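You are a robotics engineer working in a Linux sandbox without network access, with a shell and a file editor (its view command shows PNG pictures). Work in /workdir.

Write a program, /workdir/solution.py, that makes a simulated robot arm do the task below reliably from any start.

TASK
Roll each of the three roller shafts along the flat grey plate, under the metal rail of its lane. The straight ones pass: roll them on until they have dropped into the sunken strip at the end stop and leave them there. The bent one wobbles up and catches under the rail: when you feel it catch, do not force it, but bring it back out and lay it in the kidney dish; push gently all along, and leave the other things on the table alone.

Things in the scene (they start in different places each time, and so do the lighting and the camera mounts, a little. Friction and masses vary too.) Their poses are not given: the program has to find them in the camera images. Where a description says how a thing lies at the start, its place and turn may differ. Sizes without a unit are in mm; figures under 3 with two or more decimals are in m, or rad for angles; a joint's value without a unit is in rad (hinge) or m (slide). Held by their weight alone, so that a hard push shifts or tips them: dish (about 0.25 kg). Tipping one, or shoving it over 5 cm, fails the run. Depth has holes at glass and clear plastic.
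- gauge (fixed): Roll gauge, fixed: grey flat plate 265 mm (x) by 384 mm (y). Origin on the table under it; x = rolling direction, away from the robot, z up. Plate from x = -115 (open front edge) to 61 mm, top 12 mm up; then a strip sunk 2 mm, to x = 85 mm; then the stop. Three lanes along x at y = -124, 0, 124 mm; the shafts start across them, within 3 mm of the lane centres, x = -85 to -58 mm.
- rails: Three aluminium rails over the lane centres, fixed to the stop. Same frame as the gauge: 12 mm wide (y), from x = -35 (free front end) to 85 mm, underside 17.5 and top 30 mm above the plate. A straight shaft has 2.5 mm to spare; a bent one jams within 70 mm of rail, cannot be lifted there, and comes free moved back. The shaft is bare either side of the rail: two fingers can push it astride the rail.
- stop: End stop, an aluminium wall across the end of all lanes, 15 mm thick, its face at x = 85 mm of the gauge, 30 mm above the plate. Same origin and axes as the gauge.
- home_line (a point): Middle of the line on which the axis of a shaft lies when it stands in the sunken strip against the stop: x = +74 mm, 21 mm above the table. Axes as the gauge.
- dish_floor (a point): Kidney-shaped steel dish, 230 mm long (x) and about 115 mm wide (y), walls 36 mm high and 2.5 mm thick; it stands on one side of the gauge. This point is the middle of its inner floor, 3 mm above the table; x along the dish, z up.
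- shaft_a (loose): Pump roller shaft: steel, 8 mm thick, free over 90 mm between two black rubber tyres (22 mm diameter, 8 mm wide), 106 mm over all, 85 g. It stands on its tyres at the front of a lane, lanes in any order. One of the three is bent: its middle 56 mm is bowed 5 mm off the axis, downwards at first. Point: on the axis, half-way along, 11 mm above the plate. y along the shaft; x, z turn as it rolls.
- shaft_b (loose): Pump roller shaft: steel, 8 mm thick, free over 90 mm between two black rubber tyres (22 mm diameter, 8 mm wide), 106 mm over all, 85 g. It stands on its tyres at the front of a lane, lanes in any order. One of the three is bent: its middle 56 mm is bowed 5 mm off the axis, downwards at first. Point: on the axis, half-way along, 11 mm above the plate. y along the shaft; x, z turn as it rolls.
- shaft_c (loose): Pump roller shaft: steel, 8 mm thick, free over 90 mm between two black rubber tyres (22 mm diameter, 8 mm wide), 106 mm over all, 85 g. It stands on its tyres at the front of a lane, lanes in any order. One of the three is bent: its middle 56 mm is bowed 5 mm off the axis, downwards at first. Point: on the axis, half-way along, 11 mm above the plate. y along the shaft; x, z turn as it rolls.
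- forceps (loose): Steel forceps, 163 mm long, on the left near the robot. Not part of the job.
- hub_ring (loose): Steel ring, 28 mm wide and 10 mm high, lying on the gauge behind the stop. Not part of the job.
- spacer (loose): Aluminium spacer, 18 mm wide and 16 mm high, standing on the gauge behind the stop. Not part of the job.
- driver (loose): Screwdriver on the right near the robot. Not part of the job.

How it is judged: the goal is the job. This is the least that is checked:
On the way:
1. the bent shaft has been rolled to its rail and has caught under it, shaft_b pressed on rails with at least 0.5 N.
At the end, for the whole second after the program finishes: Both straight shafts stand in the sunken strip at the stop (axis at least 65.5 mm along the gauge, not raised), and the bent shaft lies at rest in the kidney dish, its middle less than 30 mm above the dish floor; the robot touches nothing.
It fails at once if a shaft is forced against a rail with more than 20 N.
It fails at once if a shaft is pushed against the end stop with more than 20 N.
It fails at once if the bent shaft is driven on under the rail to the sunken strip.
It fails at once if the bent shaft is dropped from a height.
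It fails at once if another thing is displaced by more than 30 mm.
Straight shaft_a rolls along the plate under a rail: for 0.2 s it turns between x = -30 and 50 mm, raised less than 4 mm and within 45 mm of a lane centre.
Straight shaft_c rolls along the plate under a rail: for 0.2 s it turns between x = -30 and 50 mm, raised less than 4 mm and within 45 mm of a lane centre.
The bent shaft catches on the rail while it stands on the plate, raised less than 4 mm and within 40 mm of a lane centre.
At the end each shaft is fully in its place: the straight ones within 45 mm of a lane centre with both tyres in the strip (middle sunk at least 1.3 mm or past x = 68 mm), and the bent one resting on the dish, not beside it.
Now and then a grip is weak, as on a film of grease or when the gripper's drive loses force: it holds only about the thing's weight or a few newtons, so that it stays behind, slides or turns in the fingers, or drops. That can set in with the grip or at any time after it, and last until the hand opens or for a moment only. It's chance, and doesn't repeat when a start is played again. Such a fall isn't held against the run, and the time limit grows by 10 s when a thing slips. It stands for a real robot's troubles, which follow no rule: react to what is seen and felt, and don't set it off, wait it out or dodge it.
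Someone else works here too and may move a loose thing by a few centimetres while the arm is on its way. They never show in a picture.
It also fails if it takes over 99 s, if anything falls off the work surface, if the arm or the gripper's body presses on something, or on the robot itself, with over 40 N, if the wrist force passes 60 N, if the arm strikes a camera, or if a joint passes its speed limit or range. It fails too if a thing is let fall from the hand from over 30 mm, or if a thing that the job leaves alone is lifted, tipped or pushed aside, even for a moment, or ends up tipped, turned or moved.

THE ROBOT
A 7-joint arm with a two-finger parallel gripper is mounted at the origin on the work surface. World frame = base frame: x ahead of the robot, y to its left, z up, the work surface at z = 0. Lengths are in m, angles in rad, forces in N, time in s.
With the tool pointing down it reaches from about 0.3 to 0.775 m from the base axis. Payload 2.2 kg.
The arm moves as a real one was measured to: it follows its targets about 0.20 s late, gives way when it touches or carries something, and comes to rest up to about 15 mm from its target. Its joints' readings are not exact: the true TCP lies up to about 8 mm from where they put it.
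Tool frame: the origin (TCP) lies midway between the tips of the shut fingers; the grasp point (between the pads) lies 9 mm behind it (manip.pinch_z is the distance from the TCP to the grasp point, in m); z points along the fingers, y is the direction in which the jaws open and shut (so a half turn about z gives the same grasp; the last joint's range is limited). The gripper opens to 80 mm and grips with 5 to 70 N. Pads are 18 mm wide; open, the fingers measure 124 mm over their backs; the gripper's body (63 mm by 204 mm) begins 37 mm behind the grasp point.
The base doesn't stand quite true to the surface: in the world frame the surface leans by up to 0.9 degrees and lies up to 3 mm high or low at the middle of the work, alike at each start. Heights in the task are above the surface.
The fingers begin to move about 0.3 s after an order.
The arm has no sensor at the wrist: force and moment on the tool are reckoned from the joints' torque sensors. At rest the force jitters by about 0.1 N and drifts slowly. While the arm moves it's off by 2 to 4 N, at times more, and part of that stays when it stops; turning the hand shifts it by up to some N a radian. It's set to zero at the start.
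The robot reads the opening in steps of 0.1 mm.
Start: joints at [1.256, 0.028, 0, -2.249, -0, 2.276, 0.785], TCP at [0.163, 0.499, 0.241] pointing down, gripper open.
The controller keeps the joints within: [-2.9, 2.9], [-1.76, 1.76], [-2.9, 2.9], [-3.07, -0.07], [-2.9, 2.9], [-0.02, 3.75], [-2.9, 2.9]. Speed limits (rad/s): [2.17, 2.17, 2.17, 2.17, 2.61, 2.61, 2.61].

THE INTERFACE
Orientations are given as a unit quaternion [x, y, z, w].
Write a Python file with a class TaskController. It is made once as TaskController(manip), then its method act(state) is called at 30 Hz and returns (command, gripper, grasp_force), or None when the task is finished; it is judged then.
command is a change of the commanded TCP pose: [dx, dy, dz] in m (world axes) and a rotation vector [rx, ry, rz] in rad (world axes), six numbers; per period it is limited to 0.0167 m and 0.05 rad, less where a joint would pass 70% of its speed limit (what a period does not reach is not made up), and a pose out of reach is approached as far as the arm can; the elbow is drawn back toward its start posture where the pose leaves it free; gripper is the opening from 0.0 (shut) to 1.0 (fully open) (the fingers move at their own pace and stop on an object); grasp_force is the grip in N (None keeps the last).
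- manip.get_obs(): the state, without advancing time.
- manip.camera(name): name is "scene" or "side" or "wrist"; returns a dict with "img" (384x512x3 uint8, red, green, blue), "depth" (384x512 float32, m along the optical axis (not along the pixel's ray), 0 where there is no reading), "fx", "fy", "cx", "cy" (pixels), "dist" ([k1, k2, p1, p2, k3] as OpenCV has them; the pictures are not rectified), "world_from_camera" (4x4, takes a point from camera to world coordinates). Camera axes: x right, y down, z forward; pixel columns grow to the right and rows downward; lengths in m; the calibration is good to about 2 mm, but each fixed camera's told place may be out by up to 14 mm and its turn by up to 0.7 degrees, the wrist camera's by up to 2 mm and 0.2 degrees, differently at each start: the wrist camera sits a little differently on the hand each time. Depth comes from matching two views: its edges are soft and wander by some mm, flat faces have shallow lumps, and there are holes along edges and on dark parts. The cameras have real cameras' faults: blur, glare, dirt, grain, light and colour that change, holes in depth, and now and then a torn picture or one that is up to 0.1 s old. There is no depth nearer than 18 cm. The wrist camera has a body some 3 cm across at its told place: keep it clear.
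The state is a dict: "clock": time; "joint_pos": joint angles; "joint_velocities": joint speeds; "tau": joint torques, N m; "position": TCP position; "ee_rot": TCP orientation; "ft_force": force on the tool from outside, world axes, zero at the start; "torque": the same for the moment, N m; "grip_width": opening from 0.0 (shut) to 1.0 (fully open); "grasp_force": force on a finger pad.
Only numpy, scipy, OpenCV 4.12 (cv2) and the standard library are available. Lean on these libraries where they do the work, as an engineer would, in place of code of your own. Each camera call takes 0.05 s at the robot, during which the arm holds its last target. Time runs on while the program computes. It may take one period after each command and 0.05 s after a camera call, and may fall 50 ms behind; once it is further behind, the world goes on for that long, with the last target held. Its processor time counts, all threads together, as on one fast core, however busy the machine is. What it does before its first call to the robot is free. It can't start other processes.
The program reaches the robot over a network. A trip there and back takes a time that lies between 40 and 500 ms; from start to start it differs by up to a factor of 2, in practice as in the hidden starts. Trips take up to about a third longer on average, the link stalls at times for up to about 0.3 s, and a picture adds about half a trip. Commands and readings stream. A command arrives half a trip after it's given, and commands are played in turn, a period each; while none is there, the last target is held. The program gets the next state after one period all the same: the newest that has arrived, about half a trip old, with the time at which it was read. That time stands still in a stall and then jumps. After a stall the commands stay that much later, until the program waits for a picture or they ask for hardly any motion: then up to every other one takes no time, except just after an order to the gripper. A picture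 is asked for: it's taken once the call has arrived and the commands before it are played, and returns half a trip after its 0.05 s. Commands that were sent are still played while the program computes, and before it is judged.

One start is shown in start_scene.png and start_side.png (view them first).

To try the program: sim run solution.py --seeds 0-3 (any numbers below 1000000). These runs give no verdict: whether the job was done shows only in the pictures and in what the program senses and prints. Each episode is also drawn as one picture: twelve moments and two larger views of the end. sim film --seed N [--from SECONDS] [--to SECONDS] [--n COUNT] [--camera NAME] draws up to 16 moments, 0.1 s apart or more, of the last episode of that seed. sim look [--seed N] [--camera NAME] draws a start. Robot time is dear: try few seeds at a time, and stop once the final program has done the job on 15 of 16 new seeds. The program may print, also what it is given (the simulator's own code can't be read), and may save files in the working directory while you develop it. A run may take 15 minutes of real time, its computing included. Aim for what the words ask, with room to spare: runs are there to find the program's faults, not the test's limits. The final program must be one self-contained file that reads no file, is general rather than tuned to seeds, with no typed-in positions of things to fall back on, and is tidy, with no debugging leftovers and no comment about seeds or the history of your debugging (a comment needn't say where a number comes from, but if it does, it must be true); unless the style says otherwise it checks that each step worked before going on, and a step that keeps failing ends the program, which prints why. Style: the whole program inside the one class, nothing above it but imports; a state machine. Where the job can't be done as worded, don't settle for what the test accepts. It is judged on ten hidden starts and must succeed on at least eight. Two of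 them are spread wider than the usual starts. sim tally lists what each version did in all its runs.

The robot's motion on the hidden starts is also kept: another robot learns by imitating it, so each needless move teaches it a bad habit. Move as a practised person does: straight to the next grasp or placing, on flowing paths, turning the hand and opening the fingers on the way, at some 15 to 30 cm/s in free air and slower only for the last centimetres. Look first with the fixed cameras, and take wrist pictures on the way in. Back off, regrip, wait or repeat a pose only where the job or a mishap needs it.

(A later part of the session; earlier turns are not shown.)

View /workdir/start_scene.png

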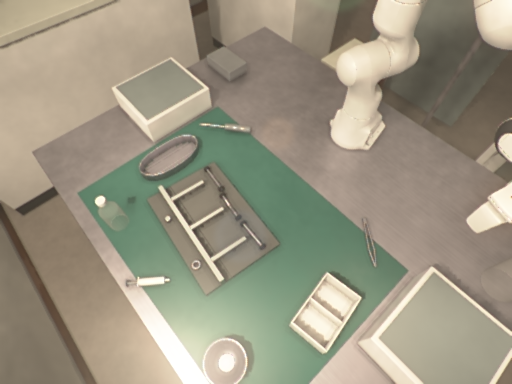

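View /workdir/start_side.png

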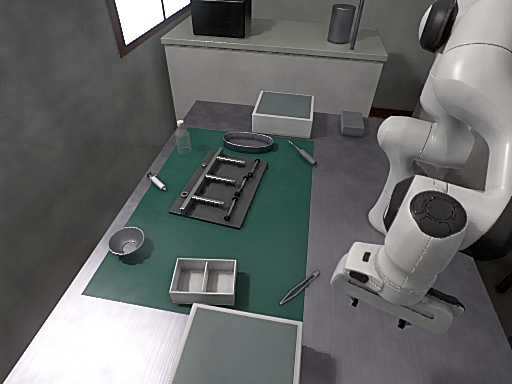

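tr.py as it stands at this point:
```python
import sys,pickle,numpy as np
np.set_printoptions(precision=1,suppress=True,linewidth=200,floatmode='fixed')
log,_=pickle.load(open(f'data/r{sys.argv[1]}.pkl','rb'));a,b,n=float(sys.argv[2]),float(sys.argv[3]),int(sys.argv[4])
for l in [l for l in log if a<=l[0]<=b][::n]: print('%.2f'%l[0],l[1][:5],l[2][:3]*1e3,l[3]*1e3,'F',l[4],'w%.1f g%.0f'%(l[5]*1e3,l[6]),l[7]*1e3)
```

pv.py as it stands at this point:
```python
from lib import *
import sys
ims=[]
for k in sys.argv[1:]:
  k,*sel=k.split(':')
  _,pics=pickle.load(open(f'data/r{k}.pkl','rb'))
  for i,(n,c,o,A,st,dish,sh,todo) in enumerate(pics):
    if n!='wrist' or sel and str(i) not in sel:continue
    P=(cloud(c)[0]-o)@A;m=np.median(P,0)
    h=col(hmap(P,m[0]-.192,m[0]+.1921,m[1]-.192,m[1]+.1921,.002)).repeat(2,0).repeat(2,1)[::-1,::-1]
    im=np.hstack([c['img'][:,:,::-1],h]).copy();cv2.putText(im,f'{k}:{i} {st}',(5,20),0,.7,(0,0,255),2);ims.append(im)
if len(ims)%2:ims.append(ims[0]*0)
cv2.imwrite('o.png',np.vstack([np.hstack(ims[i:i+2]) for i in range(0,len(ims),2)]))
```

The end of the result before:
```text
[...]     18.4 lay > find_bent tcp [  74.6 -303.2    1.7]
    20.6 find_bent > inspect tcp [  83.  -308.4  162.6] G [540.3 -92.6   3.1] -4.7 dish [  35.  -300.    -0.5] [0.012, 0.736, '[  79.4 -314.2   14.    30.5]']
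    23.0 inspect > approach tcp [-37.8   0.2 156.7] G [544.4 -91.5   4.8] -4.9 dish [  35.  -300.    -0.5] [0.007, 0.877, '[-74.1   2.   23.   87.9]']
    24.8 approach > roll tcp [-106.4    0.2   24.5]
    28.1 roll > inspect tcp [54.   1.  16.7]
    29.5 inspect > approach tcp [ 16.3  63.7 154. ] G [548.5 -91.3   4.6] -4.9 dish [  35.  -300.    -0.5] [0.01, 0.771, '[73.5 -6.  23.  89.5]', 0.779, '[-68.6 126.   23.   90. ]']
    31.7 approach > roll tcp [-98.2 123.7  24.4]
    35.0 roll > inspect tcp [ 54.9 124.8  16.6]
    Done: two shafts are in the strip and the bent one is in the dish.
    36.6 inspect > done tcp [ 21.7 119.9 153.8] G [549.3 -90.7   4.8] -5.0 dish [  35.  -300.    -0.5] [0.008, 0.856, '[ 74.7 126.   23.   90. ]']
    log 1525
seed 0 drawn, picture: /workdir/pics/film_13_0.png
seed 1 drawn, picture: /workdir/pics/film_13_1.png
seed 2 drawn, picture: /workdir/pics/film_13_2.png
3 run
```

```bash
cd /workdir; python3 tr.py 6380 34.0 36.3 3; python3 tr.py 4173 27.2 33 4;python3 tr.py 1525 15.5 19.2 3; python3 pv.py 6380:3:5:6:7 4173:5 1525:2:3:6
```

View /workdir/o.png

```text
34.02 roll [  56.0 -125.0   17.5] [  27.4 -124.7   17.5] F [ 5.0 -7.2 -0.2] w36.0 g0 [-0.1 -0.5 -2.1]
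34.12 roll [  58.2 -125.0   17.5] [  33.3 -124.5   17.5] F [ 5.1 -6.7 -0.1] w36.0 g0 [-0.1 -0.6 -2.1]
34.23 roll [  59.8 -125.0   17.5] [  39.2 -124.4   17.5] F [ 4.9 -6.8 -0.7] w36.0 g0 [-0.1 -0.6 -2.1]
34.33 roll [  61.4 -125.0   17.5] [  45.2 -124.4   17.5] F [ 5.8 -6.6 -0.8] w36.0 g0 [-0.1 -0.7 -2.1]
34.42 roll [  63.0 -125.0   17.5] [  51.0 -124.3   17.4] F [ 6.8 -7.6 -0.5] w36.0 g0 [-0.1 -0.8 -2.1]
34.52 inspe [  52.8 -125.0   18.4] [  55.8 -124.4   17.1] F [ 6.4 -7.0  0.6] w36.0 g0 [-0.1 -0.8 -2.1]
34.62 inspe [  52.8 -125.0   23.7] [  59.1 -124.5   16.4] F [ 6.3 -6.6  0.6] w36.0 g0 [-0.1 -0.8 -2.1]
34.73 inspe [  52.8 -125.0   36.6] [  61.3 -124.8   15.8] F [ 6.1 -6.2  1.1] w36.0 g0 [-0.1 -0.8 -2.1]
34.83 inspe [  52.7 -125.0   56.4] [  63.2 -125.1   15.5] F [ 6.2 -6.6  1.2] w36.0 g0 [-0.1 -0.8 -2.1]
34.92 inspe [  48.6 -124.9   82.5] [  64.3 -125.2   15.3] F [ 6.4 -6.6  0.5] w36.0 g0 [-0.1 -0.8 -2.1]
35.02 inspe [  38.8 -124.7  108.6] [  64.2 -125.2   15.2] F [ 6.6 -6.5  0.6] w36.0 g0 [-0.1 -0.8 -2.1]
35.12 inspe [  26.7 -124.4  130.7] [  64.8 -125.4   16.8] F [ 6.7 -6.3 -1.4] w36.0 g0 [-0.1 -0.8 -2.1]
35.21 inspe [  17.7 -124.2  146.5] [  65.9 -125.8   22.9] F [ 6.1 -6.4 -2.4] w36.0 g0 [-0.1 -0.8 -2.1]
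35.33 inspe [  12.1 -124.0  156.3] [  68.7 -126.6   42.2] F [ 6.1 -6.8 -2.2] w36.0 g0 [-0.1 -0.8 -2.1]
35.42 inspe [  10.1 -124.0  159.8] [  69.3 -127.0   67.5] F [ 7.7 -8.4 -2.5] w36.0 g0 [-0.1 -0.8 -2.1]
35.52 inspe [  10.0 -124.0  160.0] [  65.1 -126.7   95.6] F [ 7.4 -8.0 -0.5] w36.0 g0 [-0.1 -0.8 -2.1]
35.62 inspe [  10.0 -124.0  160.0] [  57.4 -126.4  119.2] F [ 6.8 -7.0 -0.8] w36.0 g0 [-0.1 -0.8 -2.1]
35.73 inspe [  10.0 -124.0  160.0] [  46.7 -126.0  140.5] F [ 5.9 -6.3  0.5] w36.0 g0 [-0.1 -0.8 -2.1]
35.83 inspe [  10.0 -124.0  160.0] [  38.1 -125.4  152.0] F [ 4.3 -7.3  0.7] w36.0 g0 [-0.1 -0.8 -2.1]
35.92 inspe [  10.0 -124.0  160.0] [  32.0 -124.6  156.0] F [ 4.9 -7.6  0.8] w36.0 g0 [-0.1 -0.8 -2.1]
36.02 inspe [  10.0 -124.0  160.0] [  28.2 -123.7  155.4] F [ 5.8 -7.6  2.2] w36.0 g0 [-0.1 -0.8 -2.1]
36.12 inspe [  10.0 -124.0  160.0] [  26.3 -123.2  153.4] F [ 6.3 -7.2  1.6] w36.0 g0 [-0.1 -0.8 -2.1]
27.23 roll [ -47.9 -124.8   17.5] [ -54.3 -125.6   16.2] F [-5.5  0.0 -0.9] w36.0 g0 [ 0.1 -0.6 -2.0]
27.36 roll [ -45.8 -124.8   17.5] [ -53.5 -125.8   15.8] F [-6.8  0.6 -0.2] w36.0 g1 [ 0.1 -0.5 -1.7]
27.49 roll [ -43.6 -124.8   17.5] [ -53.1 -125.8   15.8] F [-7.5  0.3 -0.6] w36.0 g1 [ 0.0 -0.3 -1.5]
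27.62 reach [ -62.9 -124.8   21.1] [ -52.8 -125.8   15.8] F [-8.8  0.5  0.0] w36.0 g2 [ 0.0 -0.3 -1.4]
27.74 reach [ -62.9 -124.8   36.6] [ -52.7 -125.8   15.8] F [-9.8  0.5  0.6] w36.0 g2 [ 0.0 -0.3 -1.4]
27.88 reach [ -62.8 -125.0   55.2] [ -52.6 -125.8   15.8] F [-10.6   0.7   0.5] w36.0 g3 [ 0.0 -0.3 -1.4]
28.02 reach [ -62.4 -126.2   60.0] [ -53.6 -125.5   15.2] F [-5.2  0.5 -0.7] w36.0 g0 [ 0.0 -0.3 -1.4]
28.16 reach [ -61.6 -128.4   60.0] [ -52.7 -126.0   17.4] F [-6.5  0.6 -2.8] w36.0 g1 [ 0.0 -0.3 -1.4]
28.29 reach [ -60.6 -131.3   60.0] [ -52.0 -126.5   27.6] F [-4.7  0.3 -2.5] w36.0 g0 [ 0.0 -0.3 -1.4]
28.43 reach [ -59.6 -134.2   60.0] [ -48.3 -127.7   43.8] F [-4.6 -0.9 -0.4] w36.0 g0 [ 0.0 -0.3 -1.4]
28.56 reach [ -58.6 -137.1   60.0] [ -46.7 -127.9   53.3] F [-4.6  0.1 -0.7] w42.2 g0 [ 0.0 -0.3 -1.4]
28.69 reach [ -57.6 -140.1   60.0] [ -47.5 -129.1   54.5] F [-3.6  1.0 -2.0] w54.9 g0 [ 0.0 -0.3 -1.4]
28.82 reach [ -56.6 -143.0   60.0] [ -49.1 -131.6   54.6] F [-1.7  0.2 -1.2] w66.0 g0 [ 0.0 -0.3 -1.4]
28.96 reach [ -55.6 -145.9   60.0] [ -50.6 -134.5   55.0] F [-0.3  1.2 -2.3] w68.0 g0 [ 0.0 -0.3 -1.4]
29.09 reach [ -54.7 -148.5   60.0] [ -51.7 -136.4   55.6] F [ 1.1  2.4 -1.1] w68.0 g0 [ 0.0 -0.3 -1.4]
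29.23 reach [ -54.1 -150.1   58.5] [ -52.2 -138.4   56.8] F [ 1.1  2.0 -1.5] w68.0 g0 [ 0.0 -0.3 -1.4]
29.37 reach [ -53.9 -150.6   45.8] [ -51.9 -140.7   58.3] F [ 0.3  2.3 -0.2] w68.0 g0 [ 0.0 -0.3 -1.4]
29.48 reach [ -53.9 -150.6   36.1] [ -51.3 -143.1   59.0] F [1.8 2.9 0.5] w68.0 g0 [ 0.0 -0.3 -1.4]
29.63 reach [ -53.9 -150.6   28.1] [ -50.7 -146.0   58.8] F [2.6 2.2 1.0] w68.0 g0 [ 0.0 -0.3 -1.4]
29.75 reach [ -53.9 -150.6   20.1] [ -51.2 -147.1   55.1] F [2.0 1.5 1.0] w68.0 g0 [ 0.0 -0.3 -1.4]
29.89 reach [ -53.9 -150.6   16.0] [ -52.7 -145.4   44.8] F [ 2.9  1.6 -0.2] w68.0 g0 [ 0.0 -0.3 -1.4]
30.02 reach [ -53.9 -150.6   16.0] [ -53.5 -145.1   34.6] F [1.7 1.4 0.6] w68.0 g0 [ 0.0 -0.3 -1.4]
30.16 reach [ -53.9 -150.6   16.0] [ -53.8 -145.8   25.7] F [1.3 2.4 1.0] w68.0 g0 [ 0.0 -0.3 -1.4]
30.29 reach [ -57.3 -150.6   16.2] [ -53.7 -146.1   18.5] F [ 2.0  3.2 -0.2] w68.0 g0 [ 0.0 -0.3 -1.4]
30.43 reach [ -65.2 -150.6   16.8] [ -53.3 -146.4   15.0] F [ 2.9  3.9 -0.0] w68.0 g0 [ 0.0 -0.3 -1.4]
30.56 reach [ -73.2 -150.6   17.4] [ -52.7 -147.0   14.7] F [2.9 4.4 0.1] w68.0 g0 [ 0.0 -0.3 -1.3]
30.69 reach [ -80.4 -148.1   17.7] [ -52.7 -147.8   14.7] F [ 2.9  4.9 -0.3] w68.0 g0 [ 0.0 -0.3 -0.8]
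30.82 reach [ -82.0 -140.4   17.2] [ -53.9 -149.5   14.1] F [3.9 4.4 0.1] w67.3 g0 [ 0.0 -0.2 -0.4]
30.96 reach [ -82.0 -132.5   16.5] [ -56.7 -151.6   12.4] F [6.0 4.2 1.8] w55.6 g1 [ 0.0 -0.2  0.3]
31.07 reach [ -82.0 -126.3   16.1] [ -59.6 -152.0   12.2] F [6.1 3.1 0.7] w44.1 g1 [ 0.0 -0.2  0.9]
31.23 reach [ -82.0 -125.6   16.0] [ -64.9 -149.0   12.2] F [4.4 1.8 1.0] w29.3 g1 [ 0.0 -0.2  1.1]
31.36 reach [ -82.0 -125.6   16.0] [ -67.4 -142.8   12.3] F [ 3.1 -0.5  0.9] w24.4 g1 [ 0.0 -0.2  1.1]
31.49 reach [ -82.0 -125.6   16.0] [ -68.7 -135.8   12.5] F [ 3.7 -7.5 -1.9] w24.0 g6 [ 0.0 -0.2  1.1]
31.62 reach [ -82.0 -125.6   16.0] [ -69.4 -135.9   12.5] F [ 3.0 -3.1  0.6] w24.0 g2 [ 0.0 -0.2  1.1]
31.74 reach [ -82.0 -125.6   16.0] [ -69.5 -135.8   12.6] F [ 3.1 -2.8 -0.0] w24.0 g2 [ 0.0 -0.2  1.1]
31.89 reach [ -82.0 -125.6   16.0] [ -69.4 -135.8   12.5] F [ 2.6 -2.3  0.0] w24.0 g2 [ 0.0 -0.2  1.1]
32.02 reach [ -82.0 -125.6   16.0] [ -69.5 -135.7   12.6] F [ 2.8 -2.1 -0.0] w24.0 g2 [ 0.0 -0.2  1.1]
32.16 grasp [ -82.0 -125.6   15.0] [ -69.5 -135.7   12.6] F [ 2.5 -2.2  0.0] w24.0 g2 [ 0.0 -0.2  1.2]
32.27 grasp [ -82.0 -125.6   15.0] [ -69.5 -135.6   12.6] F [ 2.6 -2.4  0.1] w24.0 g2 [ 0.0 -0.2  1.5]
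32.42 grasp [ -82.0 -125.6   15.0] [ -69.5 -135.6   12.6] F [ 2.5 -2.2  0.1] w24.0 g2 [ 0.0 -0.2  1.9]
32.57 grasp [ -82.0 -125.6   15.0] [ -69.6 -135.6   12.6] F [ 2.4 -2.2  0.4] w24.0 g2 [ 0.0 -0.2  2.3]
32.69 grasp [ -82.0 -125.6   15.0] [ -69.5 -135.6   12.5] F [ 2.2 -2.2  0.6] w24.0 g2 [ 0.0 -0.2  2.7]
32.83 grasp [ -82.0 -125.6   15.0] [ -69.5 -134.4   12.4] F [2.2 1.0 0.7] w17.9 g1 [ 0.0 -0.2  3.1]
32.95 carry [ -82.0 -125.6   16.8] [ -69.1 -130.5   12.4] F [1.4 0.5 1.0] w7.0 g41 [ 0.0 -0.2  3.3]
15.52 lay [  62.4 -303.3  118.9] [  16.1 -297.0  164.5] F [-1.3  0.7  1.3] w7.0 g40 [-0.2 -2.0  2.9]
15.62 lay [  72.7 -305.1  102.1] [  21.7 -298.0  157.9] F [-1.5 -0.6  0.7] w7.0 g40 [-0.2 -2.0  2.9]
15.72 lay [  78.5 -306.1   80.6] [  30.7 -298.5  147.8] F [-1.6 -2.2 -0.6] w7.0 g40 [-0.2 -2.0  2.9]
15.82 lay [  79.9 -306.3   62.0] [  43.1 -299.2  133.5] F [-2.3  0.2 -0.8] w7.0 g40 [-0.2 -2.0  2.9]
15.93 lay [  79.9 -306.3   50.1] [  54.4 -300.1  117.7] F [-1.6  0.2  1.1] w7.0 g40 [-0.2 -2.0  2.9]
16.02 lay [  79.9 -306.3   43.7] [  62.1 -300.3  100.4] F [-1.1 -2.2  2.0] w7.0 g40 [-0.2 -2.0  2.9]
16.12 lay [  79.9 -306.3   37.7] [  67.4 -300.8   77.6] F [-1.2 -1.3 -0.3] w7.0 g40 [-0.2 -2.0  2.9]
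16.21 lay [  79.9 -306.3   31.7] [  69.1 -301.6   61.5] F [ 0.6 -1.9 -1.0] w7.0 g40 [-0.2 -2.0  2.9]
16.32 lay [  79.9 -306.3   25.7] [  70.3 -302.1   46.4] F [ 0.2 -1.9 -1.8] w7.0 g40 [-0.2 -2.0  2.9]
16.42 lay [  79.9 -306.3   19.7] [  71.4 -302.6   38.7] F [ 0.1 -1.8 -2.2] w7.0 g40 [-0.2 -2.0  2.9]
16.51 lay [  79.9 -306.3   15.0] [  72.3 -303.0   34.7] F [ 0.5 -1.7 -1.4] w7.0 g40 [-0.2 -2.0  2.9]
16.62 lay [  79.9 -306.3   14.0] [  73.0 -303.5   30.7] F [-0.5 -1.0 -0.8] w7.0 g40 [-0.2 -2.0  2.9]
16.72 lay [  79.9 -306.3   14.0] [  73.1 -303.8   26.2] F [ 0.0 -2.0 -1.2] w7.0 g40 [-0.2 -2.0  2.9]
16.79 lay [  79.9 -306.3   14.0] [  73.0 -303.9   22.3] F [-0.5 -2.8 -1.6] w7.0 g40 [-0.2 -2.0  2.9]
16.79 lay [  79.9 -306.3   14.0] [  73.0 -303.9   22.3] F [-0.5 -2.8 -1.6] w7.0 g40 [-0.2 -2.0  2.9]
17.01 lay [  79.9 -306.3   12.4] [  73.2 -303.9   14.7] F [-0.6 -2.8 -1.8] w7.0 g40 [-0.2 -2.0  2.9]
17.12 lay [  79.9 -306.3   10.8] [  73.7 -304.1   14.5] F [-0.9 -2.6 -1.7] w7.0 g40 [-0.2 -2.0  2.9]
17.20 lay [  79.9 -306.3    9.2] [  74.2 -304.3   15.0] F [-1.3 -2.7 -2.1] w7.0 g40 [-0.2 -2.0  2.9]
17.32 lay [  79.9 -306.3    7.6] [  74.7 -304.3   15.4] F [-1.2 -2.6 -2.2] w7.0 g40 [-0.2 -2.0  2.9]
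17.42 lay [  79.9 -306.3    6.0] [  74.8 -304.1   15.3] F [-1.3 -2.7 -2.3] w7.0 g40 [-0.2 -2.0  2.9]
17.52 lay [  79.9 -306.3    4.4] [  74.7 -303.8   14.4] F [-0.9 -2.8 -2.5] w7.0 g40 [-0.2 -2.0  2.9]
17.62 lay [  79.9 -306.3    2.8] [  74.5 -303.5   13.0] F [-0.6 -3.0 -2.2] w7.0 g40 [-0.2 -2.0  2.9]
17.71 lay [  79.9 -306.3    1.2] [  74.4 -303.3   11.4] F [-0.6 -2.9 -2.0] w7.0 g40 [-0.2 -2.0  2.9]
17.82 lay [  79.9 -306.3   -0.4] [  74.4 -303.1    9.3] F [-1.0 -2.5 -1.7] w7.0 g40 [-0.2 -2.0  2.9]
17.92 lay [  79.9 -306.3   -2.0] [  74.4 -303.0    7.8] F [-1.0 -2.7 -1.8] w7.0 g40 [-0.2 -2.0  2.9]
18.02 lay [  79.9 -306.3   -3.6] [  74.5 -303.0    6.0] F [-0.8 -2.8 -1.4] w7.0 g40 [-0.2 -2.0  2.9]
18.12 lay [  79.9 -306.3   -5.2] [  74.5 -302.9    4.6] F [-0.9 -2.3 -1.1] w7.0 g40 [-0.2 -2.0  2.9]
18.22 lay [  79.9 -306.3   -6.8] [  74.5 -302.9    3.0] F [-0.6 -2.1 -0.4] w7.0 g40 [-0.2 -2.0  2.9]
18.32 lay [  79.9 -306.3   -8.4] [  74.5 -303.1    1.8] F [-1.6 -1.3  2.0] w7.0 g40 [-0.2 -2.0  2.9]
18.43 find_ [  79.9 -306.3    0.7] [  74.7 -303.3    1.8] F [-1.7 -1.3  1.8] w7.0 g40 [-0.2 -2.0  2.9]
18.51 find_ [  79.9 -306.3    0.7] [  74.8 -303.4    1.6] F [-1.8 -1.2  2.2] w7.0 g40 [-0.2 -2.0  2.9]
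18.61 find_ [  79.9 -306.3    0.7] [  75.0 -303.6    1.5] F [-2.2 -1.0  3.0] w7.0 g40 [-0.2 -2.0  2.9]
18.72 find_ [  79.9 -306.3    0.7] [  75.2 -303.7    1.5] F [-2.4 -0.9  4.1] w7.0 g40 [-0.2 -2.0  2.9]
18.82 find_ [  79.9 -306.3    0.7] [  75.7 -304.1    2.0] F [-1.4 -0.8  0.5] w7.0 g40 [-0.2 -2.0  2.9]
18.93 find_ [  79.9 -306.3    0.7] [  76.0 -304.1    2.2] F [-1.4 -0.9 -0.1] w7.0 g40 [-0.2 -2.0  2.9]
18.97 find_ [  79.9 -306.3    0.7] [  76.0 -304.1    2.2] F [-1.2 -0.8 -0.3] w7.8 g3 [-0.2 -2.0  2.9]
18.97 find_ [  79.9 -306.3    0.7] [  76.0 -304.1    2.2] F [-1.2 -0.8 -0.3] w7.8 g3 [-0.2 -2.0  2.9]
```

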